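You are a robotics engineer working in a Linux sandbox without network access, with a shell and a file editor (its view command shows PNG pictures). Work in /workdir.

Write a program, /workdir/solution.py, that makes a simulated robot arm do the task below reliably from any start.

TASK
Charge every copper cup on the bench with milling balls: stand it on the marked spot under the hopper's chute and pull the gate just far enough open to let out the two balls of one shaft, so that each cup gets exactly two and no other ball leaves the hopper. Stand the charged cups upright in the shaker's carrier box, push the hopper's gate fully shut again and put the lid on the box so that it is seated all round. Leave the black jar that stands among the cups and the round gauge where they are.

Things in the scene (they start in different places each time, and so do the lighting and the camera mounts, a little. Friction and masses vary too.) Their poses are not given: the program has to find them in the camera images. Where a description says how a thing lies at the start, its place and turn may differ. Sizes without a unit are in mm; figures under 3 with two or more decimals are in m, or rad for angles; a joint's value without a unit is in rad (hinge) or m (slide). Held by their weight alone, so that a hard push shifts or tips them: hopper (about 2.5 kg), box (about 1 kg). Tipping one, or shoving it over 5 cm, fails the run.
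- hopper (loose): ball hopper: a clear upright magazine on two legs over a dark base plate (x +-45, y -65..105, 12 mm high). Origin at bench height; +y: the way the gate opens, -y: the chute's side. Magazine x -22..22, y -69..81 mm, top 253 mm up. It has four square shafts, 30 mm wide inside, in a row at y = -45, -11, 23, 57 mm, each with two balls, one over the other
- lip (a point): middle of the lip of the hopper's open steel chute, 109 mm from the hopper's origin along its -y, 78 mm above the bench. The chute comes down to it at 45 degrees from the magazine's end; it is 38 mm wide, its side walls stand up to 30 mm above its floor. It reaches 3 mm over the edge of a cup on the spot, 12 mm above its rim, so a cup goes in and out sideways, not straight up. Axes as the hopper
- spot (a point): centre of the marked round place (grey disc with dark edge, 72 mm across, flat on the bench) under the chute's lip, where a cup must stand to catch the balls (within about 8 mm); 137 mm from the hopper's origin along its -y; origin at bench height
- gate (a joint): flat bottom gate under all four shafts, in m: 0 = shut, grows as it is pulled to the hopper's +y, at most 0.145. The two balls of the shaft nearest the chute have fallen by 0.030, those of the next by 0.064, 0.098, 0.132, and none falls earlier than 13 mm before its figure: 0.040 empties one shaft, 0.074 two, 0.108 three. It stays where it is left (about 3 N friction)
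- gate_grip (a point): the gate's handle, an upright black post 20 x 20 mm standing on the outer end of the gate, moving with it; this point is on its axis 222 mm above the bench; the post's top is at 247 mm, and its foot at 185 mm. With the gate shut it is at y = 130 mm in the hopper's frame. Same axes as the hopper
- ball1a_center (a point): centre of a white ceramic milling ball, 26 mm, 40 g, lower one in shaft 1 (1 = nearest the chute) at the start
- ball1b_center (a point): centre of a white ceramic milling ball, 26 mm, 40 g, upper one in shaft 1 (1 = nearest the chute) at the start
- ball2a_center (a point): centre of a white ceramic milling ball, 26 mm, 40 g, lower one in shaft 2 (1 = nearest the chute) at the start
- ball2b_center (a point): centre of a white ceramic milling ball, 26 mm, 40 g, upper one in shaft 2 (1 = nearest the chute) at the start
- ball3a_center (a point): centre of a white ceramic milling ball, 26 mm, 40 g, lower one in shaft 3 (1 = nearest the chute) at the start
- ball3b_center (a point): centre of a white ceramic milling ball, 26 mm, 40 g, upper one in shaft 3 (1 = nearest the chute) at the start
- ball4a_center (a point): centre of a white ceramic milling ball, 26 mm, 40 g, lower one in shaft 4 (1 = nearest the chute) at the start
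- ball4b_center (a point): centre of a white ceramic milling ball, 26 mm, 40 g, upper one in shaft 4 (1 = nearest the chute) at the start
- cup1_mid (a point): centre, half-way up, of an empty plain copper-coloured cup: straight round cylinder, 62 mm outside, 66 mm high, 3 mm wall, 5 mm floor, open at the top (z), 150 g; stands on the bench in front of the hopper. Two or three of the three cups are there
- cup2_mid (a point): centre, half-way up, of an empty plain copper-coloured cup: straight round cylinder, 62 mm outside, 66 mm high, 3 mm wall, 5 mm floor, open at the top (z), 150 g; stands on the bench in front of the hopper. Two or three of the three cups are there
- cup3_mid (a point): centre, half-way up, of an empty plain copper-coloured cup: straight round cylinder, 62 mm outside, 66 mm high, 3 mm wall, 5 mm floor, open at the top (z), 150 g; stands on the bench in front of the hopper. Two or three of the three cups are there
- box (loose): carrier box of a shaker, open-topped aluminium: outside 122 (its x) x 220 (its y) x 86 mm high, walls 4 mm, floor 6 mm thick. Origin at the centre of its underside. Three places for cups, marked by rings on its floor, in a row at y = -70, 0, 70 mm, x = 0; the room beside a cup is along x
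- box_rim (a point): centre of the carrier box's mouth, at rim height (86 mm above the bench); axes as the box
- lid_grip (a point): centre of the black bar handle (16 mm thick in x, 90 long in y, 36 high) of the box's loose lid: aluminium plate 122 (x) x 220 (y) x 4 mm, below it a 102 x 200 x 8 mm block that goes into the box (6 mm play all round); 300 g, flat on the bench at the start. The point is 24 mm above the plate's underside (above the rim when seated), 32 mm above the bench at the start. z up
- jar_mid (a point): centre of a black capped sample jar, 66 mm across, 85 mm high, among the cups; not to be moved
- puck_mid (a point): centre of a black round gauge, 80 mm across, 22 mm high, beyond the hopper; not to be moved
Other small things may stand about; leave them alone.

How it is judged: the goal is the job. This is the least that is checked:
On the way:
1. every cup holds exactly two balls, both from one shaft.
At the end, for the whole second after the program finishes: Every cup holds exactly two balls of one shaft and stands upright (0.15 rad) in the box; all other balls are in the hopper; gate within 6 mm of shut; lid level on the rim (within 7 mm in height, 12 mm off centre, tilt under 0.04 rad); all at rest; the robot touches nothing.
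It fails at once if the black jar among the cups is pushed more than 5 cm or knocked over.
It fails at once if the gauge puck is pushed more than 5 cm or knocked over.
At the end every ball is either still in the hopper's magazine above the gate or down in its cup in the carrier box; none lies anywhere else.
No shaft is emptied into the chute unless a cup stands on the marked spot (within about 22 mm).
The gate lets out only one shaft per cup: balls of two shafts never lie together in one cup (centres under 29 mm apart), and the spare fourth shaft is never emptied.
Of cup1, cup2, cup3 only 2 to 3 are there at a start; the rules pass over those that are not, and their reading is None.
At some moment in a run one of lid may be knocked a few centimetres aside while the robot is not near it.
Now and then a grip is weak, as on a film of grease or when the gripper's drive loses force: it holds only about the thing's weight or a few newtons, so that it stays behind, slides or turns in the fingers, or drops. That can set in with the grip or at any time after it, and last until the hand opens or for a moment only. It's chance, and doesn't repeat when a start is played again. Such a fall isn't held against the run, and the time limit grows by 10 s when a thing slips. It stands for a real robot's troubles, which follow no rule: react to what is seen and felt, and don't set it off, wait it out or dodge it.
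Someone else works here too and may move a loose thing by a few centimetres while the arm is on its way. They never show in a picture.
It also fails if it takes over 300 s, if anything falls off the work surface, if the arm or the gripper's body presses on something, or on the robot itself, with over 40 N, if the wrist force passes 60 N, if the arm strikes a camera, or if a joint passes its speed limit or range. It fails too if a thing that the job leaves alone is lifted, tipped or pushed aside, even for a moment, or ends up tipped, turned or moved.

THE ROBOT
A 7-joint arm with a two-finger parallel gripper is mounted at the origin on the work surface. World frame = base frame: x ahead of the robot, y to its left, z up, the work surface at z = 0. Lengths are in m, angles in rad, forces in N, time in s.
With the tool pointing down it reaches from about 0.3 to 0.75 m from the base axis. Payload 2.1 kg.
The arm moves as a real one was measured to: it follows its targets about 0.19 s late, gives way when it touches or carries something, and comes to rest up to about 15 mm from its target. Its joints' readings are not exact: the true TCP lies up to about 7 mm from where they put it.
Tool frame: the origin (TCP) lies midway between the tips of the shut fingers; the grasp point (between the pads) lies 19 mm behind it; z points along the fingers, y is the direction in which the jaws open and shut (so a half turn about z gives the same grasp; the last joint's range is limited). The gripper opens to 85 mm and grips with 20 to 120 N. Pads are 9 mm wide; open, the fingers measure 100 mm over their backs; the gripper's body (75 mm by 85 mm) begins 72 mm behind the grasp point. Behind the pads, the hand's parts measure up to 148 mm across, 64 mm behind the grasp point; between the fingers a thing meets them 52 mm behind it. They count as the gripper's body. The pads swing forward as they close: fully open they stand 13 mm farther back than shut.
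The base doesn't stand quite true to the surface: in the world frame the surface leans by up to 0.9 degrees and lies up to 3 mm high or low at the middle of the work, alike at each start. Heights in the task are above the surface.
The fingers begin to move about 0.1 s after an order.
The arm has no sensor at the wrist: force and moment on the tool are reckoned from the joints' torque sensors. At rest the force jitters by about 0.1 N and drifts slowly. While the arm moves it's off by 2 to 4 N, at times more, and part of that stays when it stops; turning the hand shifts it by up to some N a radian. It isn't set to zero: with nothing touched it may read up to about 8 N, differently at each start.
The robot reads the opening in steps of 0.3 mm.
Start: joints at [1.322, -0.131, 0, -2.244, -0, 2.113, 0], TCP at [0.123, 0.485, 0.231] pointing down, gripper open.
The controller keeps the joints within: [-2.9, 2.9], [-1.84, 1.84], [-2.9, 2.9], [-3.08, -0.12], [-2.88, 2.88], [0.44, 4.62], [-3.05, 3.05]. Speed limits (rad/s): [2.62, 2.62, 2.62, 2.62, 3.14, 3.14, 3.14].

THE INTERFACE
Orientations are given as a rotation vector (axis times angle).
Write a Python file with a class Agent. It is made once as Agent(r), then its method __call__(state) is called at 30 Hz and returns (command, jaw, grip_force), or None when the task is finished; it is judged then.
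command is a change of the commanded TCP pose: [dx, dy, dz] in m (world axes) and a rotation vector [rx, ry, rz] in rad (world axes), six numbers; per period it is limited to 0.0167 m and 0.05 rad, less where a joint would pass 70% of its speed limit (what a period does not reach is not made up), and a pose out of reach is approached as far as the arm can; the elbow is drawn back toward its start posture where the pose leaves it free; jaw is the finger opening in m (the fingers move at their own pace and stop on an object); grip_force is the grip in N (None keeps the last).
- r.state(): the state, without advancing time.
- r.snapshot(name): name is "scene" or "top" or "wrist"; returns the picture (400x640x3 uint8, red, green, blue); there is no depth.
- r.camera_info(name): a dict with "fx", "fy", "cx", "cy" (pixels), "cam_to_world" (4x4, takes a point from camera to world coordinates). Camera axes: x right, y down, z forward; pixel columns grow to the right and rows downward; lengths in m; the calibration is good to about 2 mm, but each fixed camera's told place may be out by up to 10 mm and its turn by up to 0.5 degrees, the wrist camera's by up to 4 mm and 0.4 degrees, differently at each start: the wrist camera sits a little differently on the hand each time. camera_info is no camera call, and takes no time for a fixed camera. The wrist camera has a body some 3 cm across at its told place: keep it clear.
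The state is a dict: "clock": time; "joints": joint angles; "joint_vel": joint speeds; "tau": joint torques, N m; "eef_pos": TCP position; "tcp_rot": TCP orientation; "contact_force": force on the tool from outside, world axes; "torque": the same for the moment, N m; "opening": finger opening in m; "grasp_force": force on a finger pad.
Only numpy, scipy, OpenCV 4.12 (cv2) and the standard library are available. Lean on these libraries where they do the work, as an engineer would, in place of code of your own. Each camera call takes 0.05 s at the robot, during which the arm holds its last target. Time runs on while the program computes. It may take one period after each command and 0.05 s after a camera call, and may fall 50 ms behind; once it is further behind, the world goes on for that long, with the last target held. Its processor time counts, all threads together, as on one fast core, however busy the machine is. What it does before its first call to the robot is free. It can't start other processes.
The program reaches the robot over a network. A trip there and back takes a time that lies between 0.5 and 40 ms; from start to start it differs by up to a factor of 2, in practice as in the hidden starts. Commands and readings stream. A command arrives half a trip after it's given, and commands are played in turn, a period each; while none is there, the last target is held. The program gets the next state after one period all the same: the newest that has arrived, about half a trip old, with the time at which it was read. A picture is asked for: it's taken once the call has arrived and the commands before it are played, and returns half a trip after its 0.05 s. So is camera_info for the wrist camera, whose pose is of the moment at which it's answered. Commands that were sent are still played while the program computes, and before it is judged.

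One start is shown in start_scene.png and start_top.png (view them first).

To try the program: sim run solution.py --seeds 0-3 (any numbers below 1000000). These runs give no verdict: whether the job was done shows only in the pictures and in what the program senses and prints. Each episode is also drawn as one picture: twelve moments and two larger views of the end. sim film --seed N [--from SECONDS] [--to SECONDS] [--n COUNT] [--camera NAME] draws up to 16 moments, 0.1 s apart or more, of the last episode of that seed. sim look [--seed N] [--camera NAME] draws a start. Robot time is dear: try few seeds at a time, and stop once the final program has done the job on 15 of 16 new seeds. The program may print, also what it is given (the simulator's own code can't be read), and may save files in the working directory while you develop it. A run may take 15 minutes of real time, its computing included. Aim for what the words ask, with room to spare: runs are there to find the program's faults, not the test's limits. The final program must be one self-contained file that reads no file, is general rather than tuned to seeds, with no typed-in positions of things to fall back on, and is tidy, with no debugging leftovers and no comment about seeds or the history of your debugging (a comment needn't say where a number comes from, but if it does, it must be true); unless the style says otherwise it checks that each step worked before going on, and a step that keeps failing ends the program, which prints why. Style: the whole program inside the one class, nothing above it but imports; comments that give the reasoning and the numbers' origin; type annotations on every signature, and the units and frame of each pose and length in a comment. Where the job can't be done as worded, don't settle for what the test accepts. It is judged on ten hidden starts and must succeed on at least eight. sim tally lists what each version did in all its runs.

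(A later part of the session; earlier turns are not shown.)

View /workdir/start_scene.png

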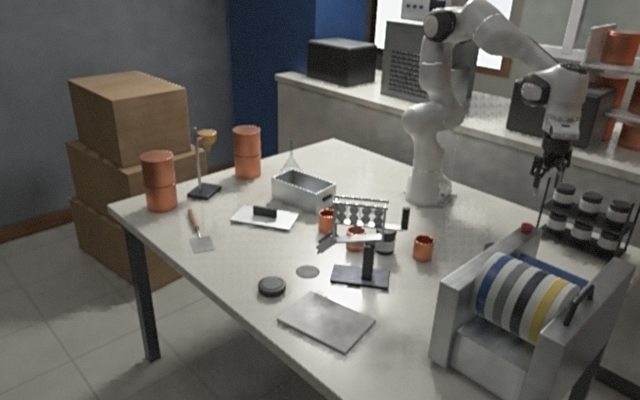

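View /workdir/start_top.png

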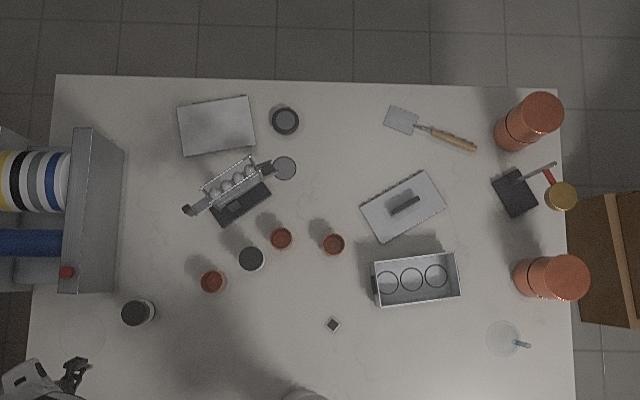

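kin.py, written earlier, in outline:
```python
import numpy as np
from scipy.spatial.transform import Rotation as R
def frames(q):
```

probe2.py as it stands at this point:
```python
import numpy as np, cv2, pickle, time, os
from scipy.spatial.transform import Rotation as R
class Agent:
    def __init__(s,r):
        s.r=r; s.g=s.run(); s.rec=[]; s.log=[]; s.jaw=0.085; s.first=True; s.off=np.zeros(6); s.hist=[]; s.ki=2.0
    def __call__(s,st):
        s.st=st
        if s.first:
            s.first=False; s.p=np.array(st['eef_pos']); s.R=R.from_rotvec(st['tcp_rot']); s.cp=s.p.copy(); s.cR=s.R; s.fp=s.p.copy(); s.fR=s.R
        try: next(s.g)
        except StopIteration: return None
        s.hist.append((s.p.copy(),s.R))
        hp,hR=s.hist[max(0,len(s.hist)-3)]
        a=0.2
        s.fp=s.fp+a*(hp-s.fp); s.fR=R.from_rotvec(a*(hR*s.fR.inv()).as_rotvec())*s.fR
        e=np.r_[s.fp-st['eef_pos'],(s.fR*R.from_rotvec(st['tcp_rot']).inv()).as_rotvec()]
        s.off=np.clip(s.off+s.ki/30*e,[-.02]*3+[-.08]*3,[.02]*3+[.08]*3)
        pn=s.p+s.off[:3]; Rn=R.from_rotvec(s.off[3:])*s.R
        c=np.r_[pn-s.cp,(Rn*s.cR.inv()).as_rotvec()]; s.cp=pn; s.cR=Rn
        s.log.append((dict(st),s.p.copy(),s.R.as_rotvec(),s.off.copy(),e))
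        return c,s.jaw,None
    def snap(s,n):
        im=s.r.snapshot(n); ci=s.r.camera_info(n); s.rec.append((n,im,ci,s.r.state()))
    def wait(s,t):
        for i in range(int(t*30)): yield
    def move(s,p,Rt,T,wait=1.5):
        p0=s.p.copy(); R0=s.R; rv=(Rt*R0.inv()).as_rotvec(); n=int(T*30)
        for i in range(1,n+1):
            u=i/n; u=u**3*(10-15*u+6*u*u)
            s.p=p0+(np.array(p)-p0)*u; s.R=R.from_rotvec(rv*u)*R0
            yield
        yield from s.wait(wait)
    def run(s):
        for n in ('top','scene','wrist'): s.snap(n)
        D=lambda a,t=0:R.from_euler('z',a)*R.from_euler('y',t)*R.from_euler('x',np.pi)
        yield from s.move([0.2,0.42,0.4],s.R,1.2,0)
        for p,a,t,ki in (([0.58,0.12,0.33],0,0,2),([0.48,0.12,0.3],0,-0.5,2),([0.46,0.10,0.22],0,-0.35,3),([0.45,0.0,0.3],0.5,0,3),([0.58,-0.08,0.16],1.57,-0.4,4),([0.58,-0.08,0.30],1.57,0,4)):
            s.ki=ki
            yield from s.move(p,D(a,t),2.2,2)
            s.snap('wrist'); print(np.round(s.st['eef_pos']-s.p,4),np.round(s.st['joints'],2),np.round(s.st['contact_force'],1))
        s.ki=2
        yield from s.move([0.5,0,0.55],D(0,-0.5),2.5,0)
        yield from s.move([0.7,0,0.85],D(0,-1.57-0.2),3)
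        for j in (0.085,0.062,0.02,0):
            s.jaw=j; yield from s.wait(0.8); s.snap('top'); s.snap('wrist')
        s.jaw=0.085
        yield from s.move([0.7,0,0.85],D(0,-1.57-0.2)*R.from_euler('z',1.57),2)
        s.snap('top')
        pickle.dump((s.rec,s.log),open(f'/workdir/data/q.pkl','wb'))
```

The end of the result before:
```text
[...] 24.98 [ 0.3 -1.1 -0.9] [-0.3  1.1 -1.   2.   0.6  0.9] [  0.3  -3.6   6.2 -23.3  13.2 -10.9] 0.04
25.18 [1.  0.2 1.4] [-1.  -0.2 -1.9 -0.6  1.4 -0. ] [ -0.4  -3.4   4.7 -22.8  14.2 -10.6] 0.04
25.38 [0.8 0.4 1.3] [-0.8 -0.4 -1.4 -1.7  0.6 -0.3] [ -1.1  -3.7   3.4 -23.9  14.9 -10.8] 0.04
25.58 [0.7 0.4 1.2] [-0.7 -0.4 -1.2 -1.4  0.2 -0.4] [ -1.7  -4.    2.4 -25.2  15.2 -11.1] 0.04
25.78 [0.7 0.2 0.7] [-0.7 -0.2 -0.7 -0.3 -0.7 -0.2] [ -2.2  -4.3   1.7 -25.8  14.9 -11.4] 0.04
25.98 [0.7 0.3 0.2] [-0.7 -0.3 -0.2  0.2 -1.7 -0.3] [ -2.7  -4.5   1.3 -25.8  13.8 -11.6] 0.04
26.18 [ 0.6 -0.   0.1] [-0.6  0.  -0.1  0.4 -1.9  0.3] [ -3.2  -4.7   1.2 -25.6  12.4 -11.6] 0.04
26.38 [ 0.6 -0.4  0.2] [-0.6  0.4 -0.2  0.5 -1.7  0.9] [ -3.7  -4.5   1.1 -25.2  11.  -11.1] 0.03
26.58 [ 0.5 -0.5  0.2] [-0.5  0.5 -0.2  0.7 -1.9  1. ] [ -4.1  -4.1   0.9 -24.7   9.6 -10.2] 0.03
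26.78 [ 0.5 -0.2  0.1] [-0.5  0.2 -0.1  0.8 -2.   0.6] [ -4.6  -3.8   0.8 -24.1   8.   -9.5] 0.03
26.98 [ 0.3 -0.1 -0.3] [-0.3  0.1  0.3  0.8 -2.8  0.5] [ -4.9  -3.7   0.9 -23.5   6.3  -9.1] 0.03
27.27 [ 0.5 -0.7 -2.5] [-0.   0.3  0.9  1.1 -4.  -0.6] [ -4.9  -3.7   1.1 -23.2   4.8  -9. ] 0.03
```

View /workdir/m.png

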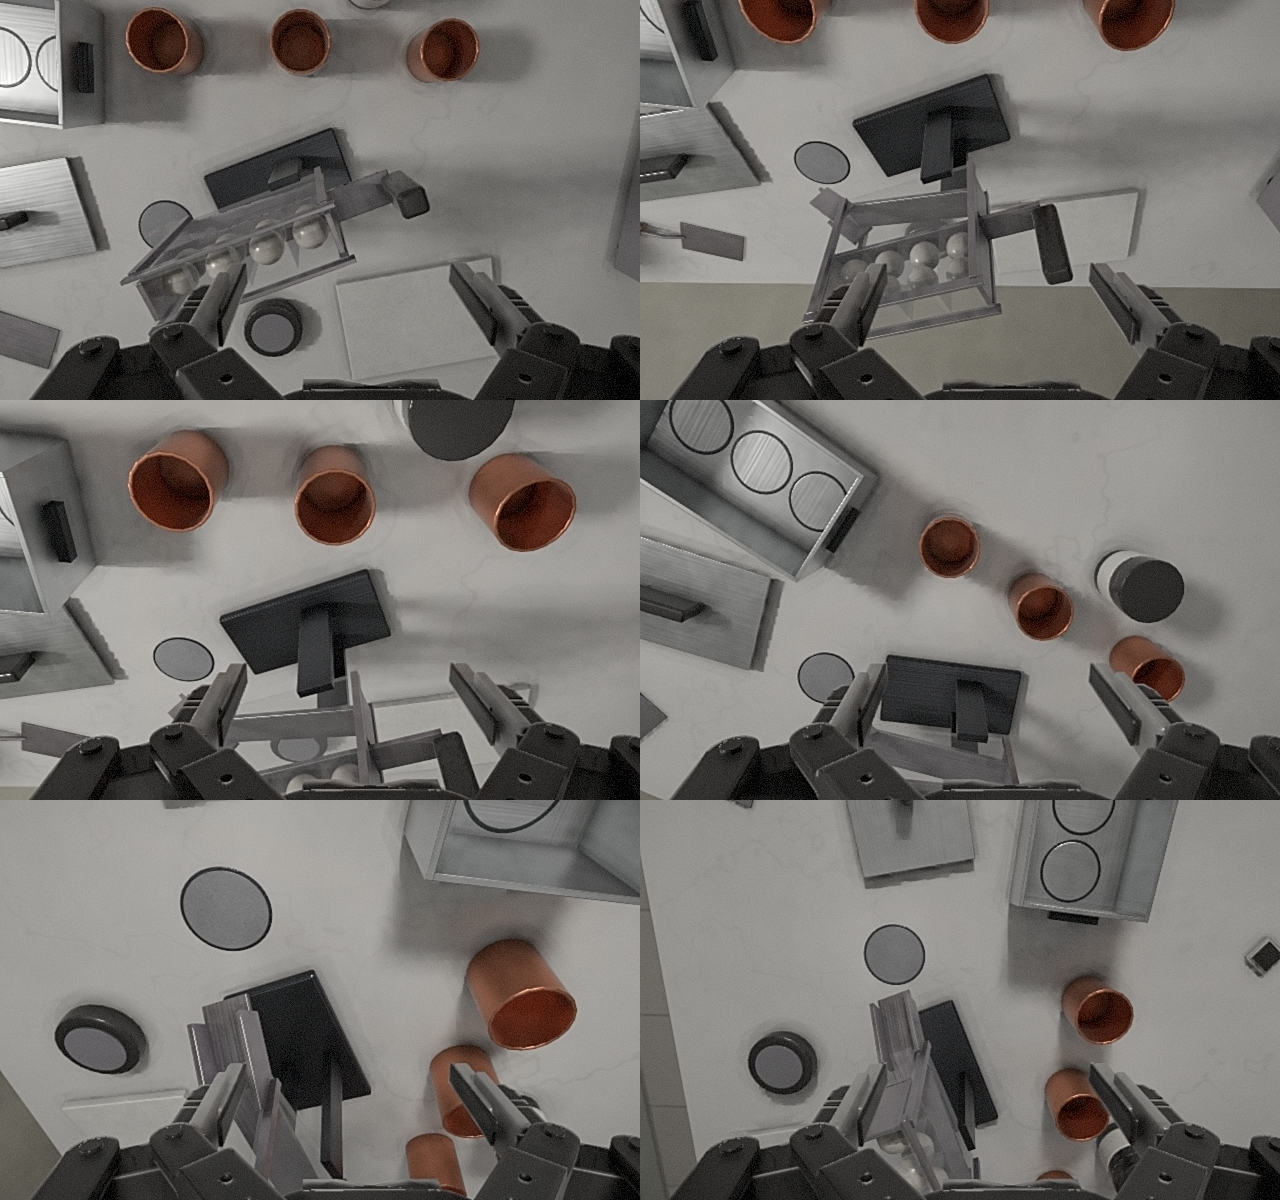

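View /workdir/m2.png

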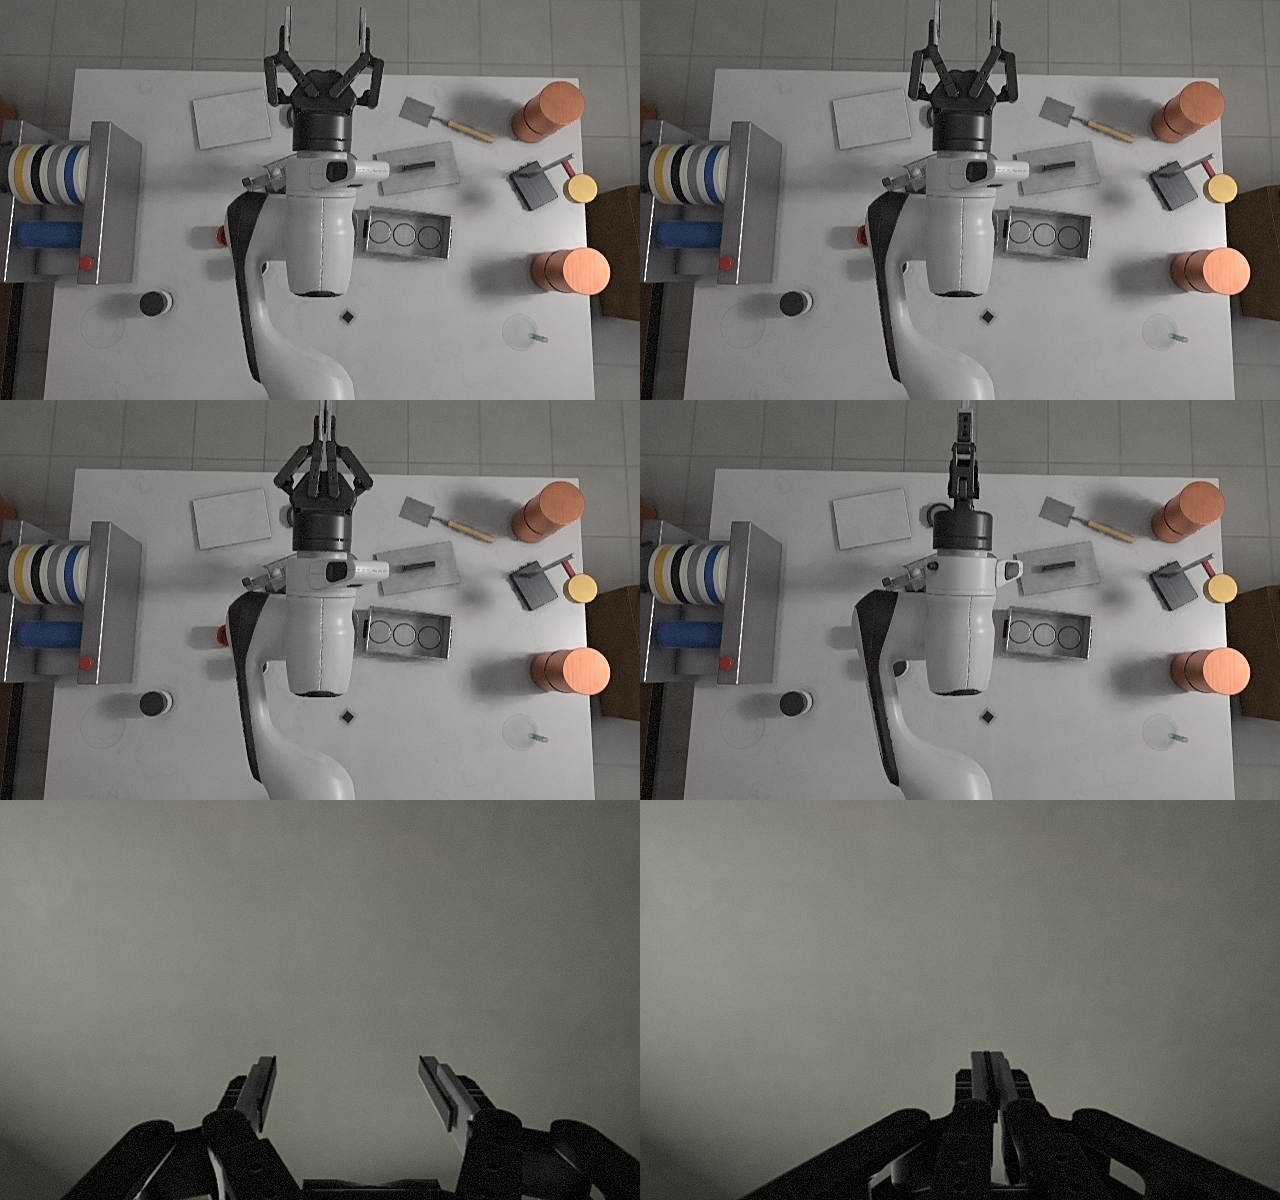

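```bash
cd /workdir; cat > t1.py <<'E'
import cv2,numpy as np,pickle
from scipy.spatial.transform import Rotation as R
rec,log=pickle.load(open('data/q.pkl','rb'))
T=[r for r in rec if r[0]=='top'][1:]
out=[]
for k,ax in ((0,1),(1,1),(2,1),(4,0)):
    n,im,ci,st=T[k]; Rm=R.from_rotvec(st['tcp_rot']).as_matrix()
    a,z=np.meshgrid(np.arange(-110,110,.6),np.arange(20,-380,-.4)[:800])
    a,z=np.meshgrid(np.arange(-100,100,1/2),np.arange(10,-390,-1/2))
    P=np.zeros(a.shape+(3,));P[...,ax]=a/1e3;P[...,2]=z/1e3
    W=P@Rm.T+st['eef_pos']; C=ci['cam_to_world']; Q=(W-C[:3,3])@C[:3,:3]
    o=cv2.remap(im[...,::-1].copy(),(Q[...,0]/Q[...,2]*ci['fx']+ci['cx']).astype('f4'),(Q[...,1]/Q[...,2]*ci['fy']+ci['cy']).astype('f4'),cv2.INTER_CUBIC)
    o=(255*(o/255.)**0.7).astype('u1')
    for y in range(20,800,40): cv2.line(o,(0,y),(400,y),(0,200,200),1); cv2.putText(o,str((y-20)//2),(0,y),0,.4,(0,0,255))
    for x in range(0,400,40): cv2.line(o,(x,0),(x,800),(0,200,200) if x!=200 else (0,0,255),1)
    out.append(o); print(st['opening'],st['joints'])
cv2.imwrite('m.png',np.hstack(out))
W=[r for r in rec if r[0]=='wrist'][1:]
cv2.imwrite('m2.png',np.hstack([cv2.resize(W[4][1][50:400,140:400,::-1],None,fx=2.5,fy=2.5,interpolation=cv2.INTER_CUBIC),cv2.resize(W[1][1][50:400,130:450,::-1],None,fx=2.5,fy=2.5,interpolation=cv2.INTER_CUBIC)]))
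E
python3 t1.py
```

View /workdir/m.png

View /workdir/m2.png

```text
0.084903 [ 0.04924499 -0.15026843 -0.03228338 -1.81373571  0.05808818  3.43499653
 -0.06085647]
0.061971000000000005 [ 0.04546205 -0.15023051 -0.03070026 -1.81370087  0.04815102  3.43498665
 -0.05341964]
0.019929000000000002 [ 0.04140901 -0.15023652 -0.02795592 -1.81364011  0.04327865  3.43498208
 -0.04829612]
0.084903 [ 0.21741523 -0.14324326 -0.14813289 -1.79367117  0.22916332  3.43492588
  1.31455609]
```

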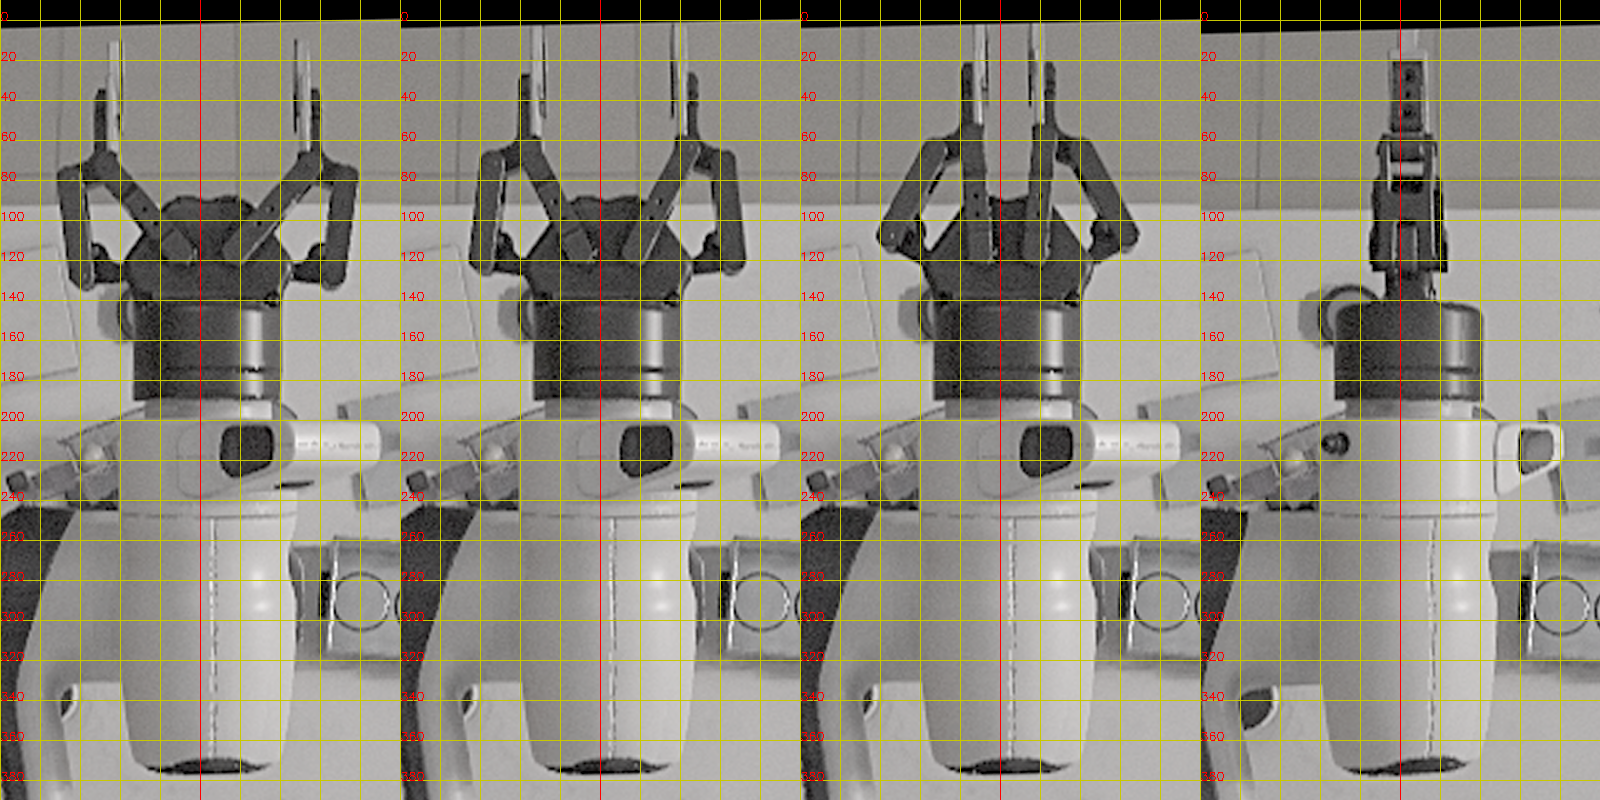

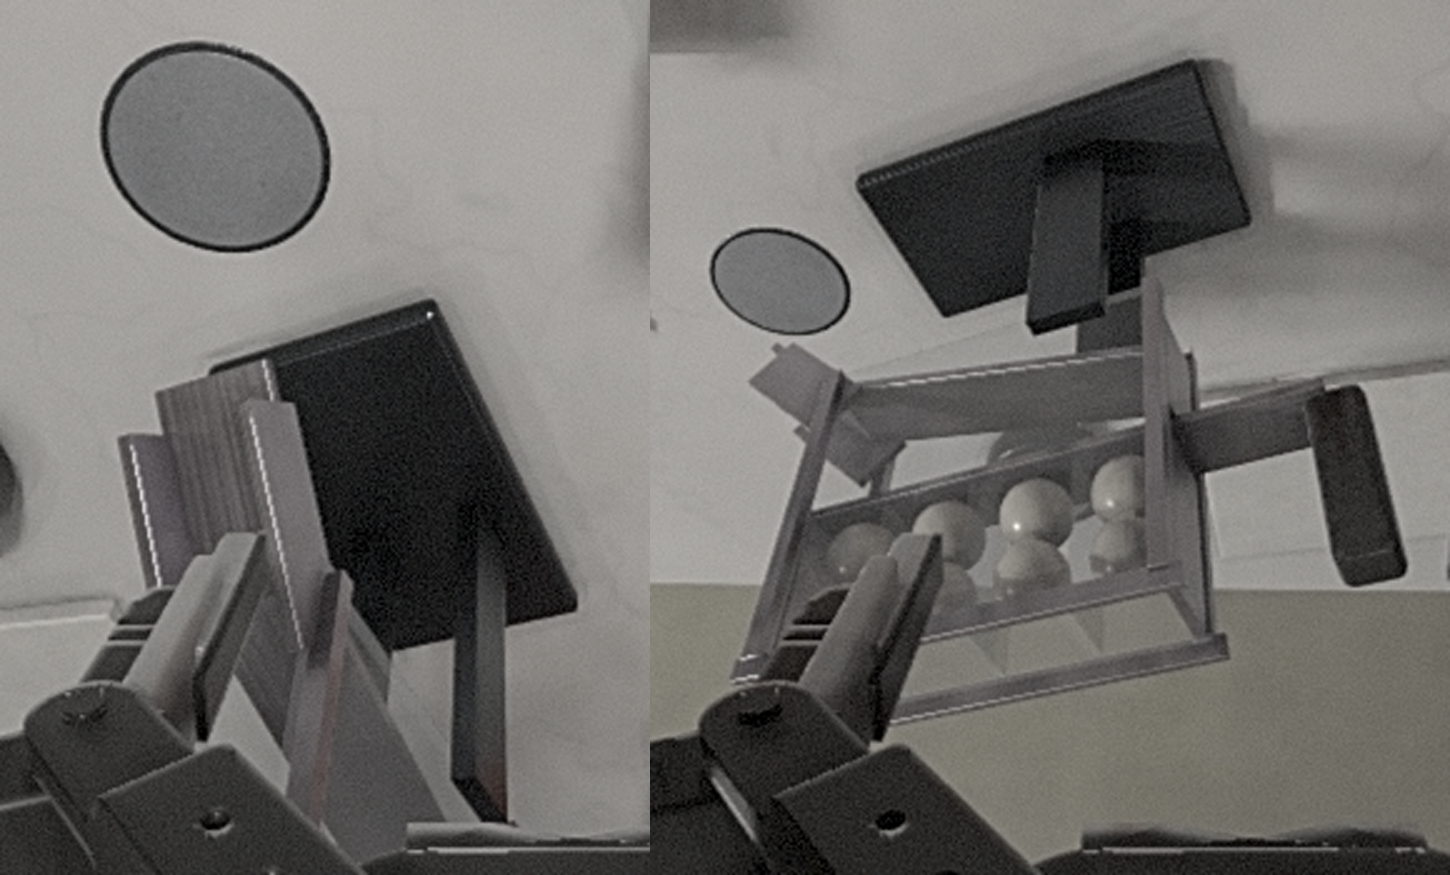

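```bash
cd /workdir; cat > t2.py <<'E'
import numpy as np,pickle
from kin import *
from scipy.signal import savgol_filter
np.set_printoptions(precision=4,suppress=True,linewidth=170)
def jac(q):
    F=frames(q); T=F[-1]; t=T[:3,3]+T[:3,2]*0.298
    return np.array([np.r_[np.cross(f[:3,2],t-f[:3,3]),f[:3,2]] for f in F]).T
for name in ('p0','q'):
  rec,log=pickle.load(open(f'data/{name}.pkl','rb'))
  log=log[:820]
  t=np.array([l[0]['clock'] for l in log]); q=np.array([l[0]['joints'] for l in log]); v=np.array([l[0]['joint_vel'] for l in log])
  if name=='q': cp=np.array([l[1]+l[3][:3] for l in log]); cR=[R.from_rotvec(l[3][3:])*R.from_rotvec(l[2]) for l in log]
  else: cp=np.array([l[1] for l in log[1:]+log[-1:]]); cR=[R.from_rotvec(l[2]) for l in log[1:]+log[-1:]]
  a=savgol_filter(v,7,2,deriv=1,delta=1/30,axis=0)
  Js=[jac(x) for x in q]
  W=np.array([1,1,1,.3,.3,.3])
  for d in (1,2,3,4):
   for v0 in (0.003,0.01):
    X=[];Y=[]
    for i in range(5,len(log)):
        if np.linalg.norm(v[i])<0.1: continue
        e=np.r_[cp[i-d]-log[i][0]['eef_pos'],(cR[i-d]*R.from_rotvec(log[i][0]['tcp_rot']).inv()).as_rotvec()]
        J=Js[i]*W[:,None]
        X.append(np.hstack([J*v[i],J*np.tanh(v[i]/v0),J*a[i],J]));Y.append(e*W)
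    X=np.vstack(X);Y=np.concatenate(Y); c=np.linalg.solve(X.T@X+1e-3*np.eye(28),X.T@Y)
    print(name,d,v0,np.std(Y-X@c)); 
    if v0==0.01: print(c.reshape(4,7))
  n,im,ci,st=rec[2]
  T=np.eye(4);T[:3,:3]=R.from_rotvec(st['tcp_rot']).as_matrix();T[:3,3]=st['eef_pos']
  print(np.linalg.inv(T)@ci['cam_to_world'],ci['fx'],ci['cx'],ci['cy'])
for i in range(100,200,2): print('%.2f'%t[i],v[i],log[i][0]['contact_force'].round(1))
E
python3 t2.py
```

```text
p0 1 0.003 0.0028391643117481546
p0 1 0.01 0.002834660122404232
[[ 0.1844  0.213   0.1566  0.1955  0.087   0.2302  0.205 ]
 [ 0.0062  0.0079  0.0043  0.0111  0.0189  0.0168  0.0188]
 [ 0.0179  0.0279  0.0185  0.022   0.0184  0.0255  0.0158]
 [-0.0368 -0.0055  0.0328 -0.0003  0.0114 -0.0032 -0.005 ]]
p0 2 0.003 0.002733649023586859
p0 2 0.01 0.002735463292919531
[[ 0.1527  0.1857  0.1296  0.1686  0.0654  0.2009  0.1738]
 [ 0.0061  0.0075  0.004   0.0109  0.0186  0.0162  0.0186]
 [ 0.0117  0.0229  0.0136  0.0168  0.0161  0.0201  0.0096]
 [-0.0372 -0.0049  0.0331  0.0002  0.0115 -0.0033 -0.0053]]
p0 3 0.003 0.0026549440439526378
p0 3 0.01 0.0026627336261564557
[[ 0.1205  0.1574  0.1018  0.1406  0.0439  0.1706  0.1418]
 [ 0.006   0.0073  0.0037  0.0106  0.0183  0.0157  0.0185]
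 [ 0.0064  0.0184  0.0095  0.0121  0.0144  0.0153  0.0043]
 [-0.0376 -0.0045  0.0334  0.0006  0.0117 -0.0034 -0.0056]]
p0 4 0.003 0.002600634587569326
p0 4 0.01 0.0026139658836921435
[[ 0.0878  0.1281  0.0733  0.1117  0.0223  0.1395  0.1091]
 [ 0.006   0.007   0.0033  0.0103  0.018   0.0153  0.0184]
 [ 0.0023  0.0147  0.0062  0.0081  0.0133  0.0111 -0.    ]
 [-0.038  -0.0041  0.0337  0.0009  0.0118 -0.0035 -0.0059]]
[[-0.0003  0.965   0.2621 -0.0738]
 [-1.     -0.0003 -0.0001  0.0109]
 [ 0.     -0.2621  0.965  -0.1718]
 [ 0.      0.      0.      1.    ]] 404.96484027624 322.7512997183174 199.7030997211542
q 1 0.003 0.003710160852819277
q 1 0.01 0.0037194062549518727
[[ 0.1862  0.2394  0.1981  0.2417  0.2052  0.2331  0.213 ]
 [ 0.003   0.0001  0.0012  0.0018  0.0207  0.007   0.0193]
 [ 0.019   0.0254  0.0156  0.0248  0.0072  0.0181  0.015 ]
 [ 0.0039 -0.0141 -0.0038 -0.0091  0.0026 -0.0017  0.0007]]
q 2 0.003 0.0034760882192341976
q 2 0.01 0.0034826832067160513
[[ 0.1549  0.2126  0.1643  0.2146  0.1743  0.2027  0.1809]
 [ 0.0029  0.      0.0013  0.0016  0.0208  0.0073  0.0193]
 [ 0.0134  0.0199  0.0107  0.0194  0.003   0.013   0.009 ]
 [ 0.0027 -0.0132 -0.0026 -0.008   0.0028 -0.0023  0.0006]]
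q 3 0.003 0.003308443510286215
q 3 0.01 0.00331232562682835
[[ 0.1233  0.1844  0.1301  0.1861  0.1425  0.1714  0.1481]
 [ 0.0028 -0.      0.0015  0.0014  0.021   0.0076  0.0193]
 [ 0.0086  0.015   0.0066  0.0145 -0.0005  0.0085  0.0039]
 [ 0.0015 -0.0125 -0.0014 -0.0071  0.003  -0.0028  0.0004]]
q 4 0.003 0.003194854310128517
q 4 0.01 0.0031959958856922163
[[ 0.0914  0.1549  0.0957  0.1565  0.1102  0.1394  0.1148]
 [ 0.0026 -0.      0.0017  0.0013  0.021   0.0078  0.0194]
 [ 0.0048  0.0108  0.0034  0.0102 -0.0034  0.0047 -0.0002]
 [ 0.0005 -0.0118 -0.0003 -0.0063  0.0032 -0.0033  0.0002]]
[[-0.0002  0.965   0.2622 -0.0738]
 [-1.     -0.0002 -0.0001  0.0109]
 [ 0.     -0.2622  0.965  -0.1718]
 [ 0.      0.      0.      1.    ]] 404.96484027624 322.7512997183174 199.7030997211542
3.53 [-0.1705  0.3154  0.0461  0.3367  0.1072 -0.0975  0.0449] [ 1.8 -1.9  0.5]
3.60 [-0.1574  0.2189  0.0915  0.2553  0.0699 -0.1065  0.0249] [ 1.1 -0.5 -0.3]
3.67 [-0.1367  0.1258  0.1203  0.1739  0.0366 -0.1054  0.0114] [-0.5 -1.6 -1.1]
3.73 [-0.1173  0.0468  0.1357  0.1019  0.0147 -0.0947  0.0043] [-0.4 -0.6 -1. ]
3.80 [-0.1037 -0.0051  0.1381  0.0543  0.0023 -0.0838  0.0008] [-0.3 -0.5 -0.7]
3.87 [-0.1002  0.0017  0.131   0.0509  0.0002 -0.0677 -0.0013] [-0.7 -0.3 -0.8]
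3.93 [-0.1033 -0.0001  0.1253  0.0302  0.0008 -0.0455  0.0006] [ 0.5 -0.4 -0.6]
4.00 [-0.1061 -0.0093  0.1208  0.0039  0.0002 -0.0239 -0.0004] [ 1.   0.4 -0.4]
4.07 [-0.1102 -0.0144  0.1161 -0.      0.0005 -0.0244  0.0011] [ 0.3  0.2 -0.3]
4.13 [-0.1115 -0.0228  0.1109  0.0004  0.0001 -0.0242  0.0004] [ 0.1 -0.3 -0. ]
4.20 [-0.1121 -0.0296  0.1064  0.0006 -0.0006 -0.0238  0.0007] [0.5 0.2 0.2]
4.27 [-0.11   -0.0364  0.1023  0.0014 -0.0006 -0.0241  0.0001] [ 0.7  0.1 -0.1]
4.33 [-0.1069 -0.0384  0.1     0.0002  0.0002 -0.0225  0.0003] [-0.6 -0.9 -0.2]
4.40 [-0.1039 -0.0389  0.0985 -0.003   0.0002 -0.018  -0.0004] [-1.  -1.2  0.6]
4.47 [-0.0979 -0.0447  0.0966 -0.0243 -0.0005 -0.0018 -0.0002] [-0.9 -1.   1. ]
4.53 [-0.0938 -0.0492  0.0947 -0.0453 -0.0005 -0.0002 -0.0003] [-0.9 -1.4  0.9]
4.60 [-0.0892 -0.0503  0.0925 -0.0588  0.0001  0.0005 -0.0003] [-0.2 -1.2  1.5]
4.67 [-0.0864 -0.0494  0.0925 -0.0648  0.0005 -0.001   0.0006] [-0.3 -0.1  0.7]
4.73 [-0.0832 -0.0473  0.0901 -0.0665  0.0009  0.0005  0.0004] [-0.4 -0.1  0.8]
4.80 [-0.0804 -0.0442  0.0883 -0.0645 -0.      0.0002  0.0001] [-0.4  0.5  0.8]
4.87 [-0.0786 -0.0391  0.0859 -0.059  -0.0006  0.0002  0.0005] [-0.1  0.8  1.3]
4.93 [-0.0768 -0.0347  0.0825 -0.0515 -0.0001 -0.0001 -0.0008] [-0.1  0.   0.5]
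5.00 [-0.0749 -0.0302  0.0811 -0.0439 -0.0001 -0.0008  0.0001] [-0.7 -0.1 -0.4]
5.07 [-0.0741 -0.0252  0.0789 -0.0358 -0.0005  0.0002  0.0003] [ 0.9 -0.4  0.1]
5.13 [-0.0717 -0.0202  0.0768 -0.0281 -0.0001  0.0006  0.0005] [ 1.1 -0.4 -0.1]
5.20 [-0.0706 -0.0156  0.074  -0.021  -0.      0.0001  0.0003] [ 1.   0.  -0.6]
5.27 [-0.0688 -0.0116  0.0709 -0.0148  0.0008  0.0008 -0.0055] [ 0.9  0.5 -0.9]
5.33 [-0.0675 -0.0077  0.0708 -0.0092 -0.0002 -0.0003 -0.0094] [ 1.1  0.3 -0.6]
5.40 [-0.0661 -0.0052  0.0667 -0.0062 -0.0004  0.0044 -0.012 ] [ 1.1  0.1 -0.6]
5.47 [-0.0645 -0.002   0.0657 -0.0062 -0.0005  0.0202 -0.013 ] [ 1.3  0.1 -0.4]
5.53 [-0.0631 -0.0001  0.0642 -0.0056 -0.0001  0.0289 -0.0132] [ 1.5  0.1 -0.6]
5.60 [-0.0612 -0.0003  0.0625 -0.0077  0.0006  0.0326 -0.0115] [ 1.9  0.  -0.6]
5.74 [-0.0454 -0.0006  0.0451 -0.0057  0.0004  0.0226 -0.0074] [ 2.3 -0.1  0. ]
5.81 [-0.0339 -0.0006  0.0348 -0.0028 -0.001   0.0172 -0.0041] [ 2.6 -0.3  0.3]
5.88 [-0.0408 -0.0004  0.0425 -0.005   0.0002  0.0217 -0.0026] [ 2.3 -0.3 -0.5]
5.94 [-0.0447 -0.005   0.0493 -0.0152  0.0006  0.0356  0.0002] [ 2.1 -0.4 -0.6]
6.01 [-0.0464 -0.0183  0.0521 -0.0387  0.0002  0.0619  0.0002] [ 2.1  0.1 -0.3]
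6.08 [-0.0433 -0.0411  0.0543 -0.0775 -0.0191  0.0993 -0.0002] [ 2.2  0.6 -0. ]
6.14 [-0.0386 -0.0759  0.0579 -0.1323 -0.0477  0.147  -0.0002] [1.9 1.  0.1]
6.21 [-0.0335 -0.1196  0.0608 -0.2011 -0.071   0.2034 -0.0004] [2.1 0.  0.6]
6.28 [-0.028  -0.1716  0.0651 -0.2792 -0.0903  0.2646 -0.001 ] [ 2.2 -0.1  1.2]
6.34 [-0.0229 -0.2313  0.0687 -0.3652 -0.1055  0.3272 -0.    ] [ 2.4 -0.2  0.5]
6.41 [-0.0203 -0.2936  0.0731 -0.4524 -0.1207  0.3903  0.0003] [1.8 0.1 1.2]
6.47 [-0.0178 -0.3565  0.0835 -0.5388 -0.138   0.449   0.0587] [ 1.7 -0.5  1.2]
6.54 [-0.0175 -0.418   0.0947 -0.6199 -0.1595  0.503   0.1184] [ 1.5 -0.1  1.9]
6.61 [-0.0177 -0.474   0.1067 -0.6942 -0.1781  0.5509  0.1681] [2.5 0.7 1.9]
6.67 [-0.0209 -0.5236  0.1193 -0.7574 -0.1935  0.5902  0.2069] [ 1.4 -0.7  2. ]
6.74 [-0.0288 -0.5639  0.1324 -0.8079 -0.2067  0.6212  0.2366] [ 0.7 -1.   1. ]
6.81 [-0.0383 -0.5942  0.1447 -0.8447 -0.2173  0.6408  0.2588] [ 0.1 -0.8 -0.3]
6.88 [-0.0497 -0.6141  0.1543 -0.8669 -0.2228  0.653   0.2717] [ 1.3 -0.9  0.1]
```

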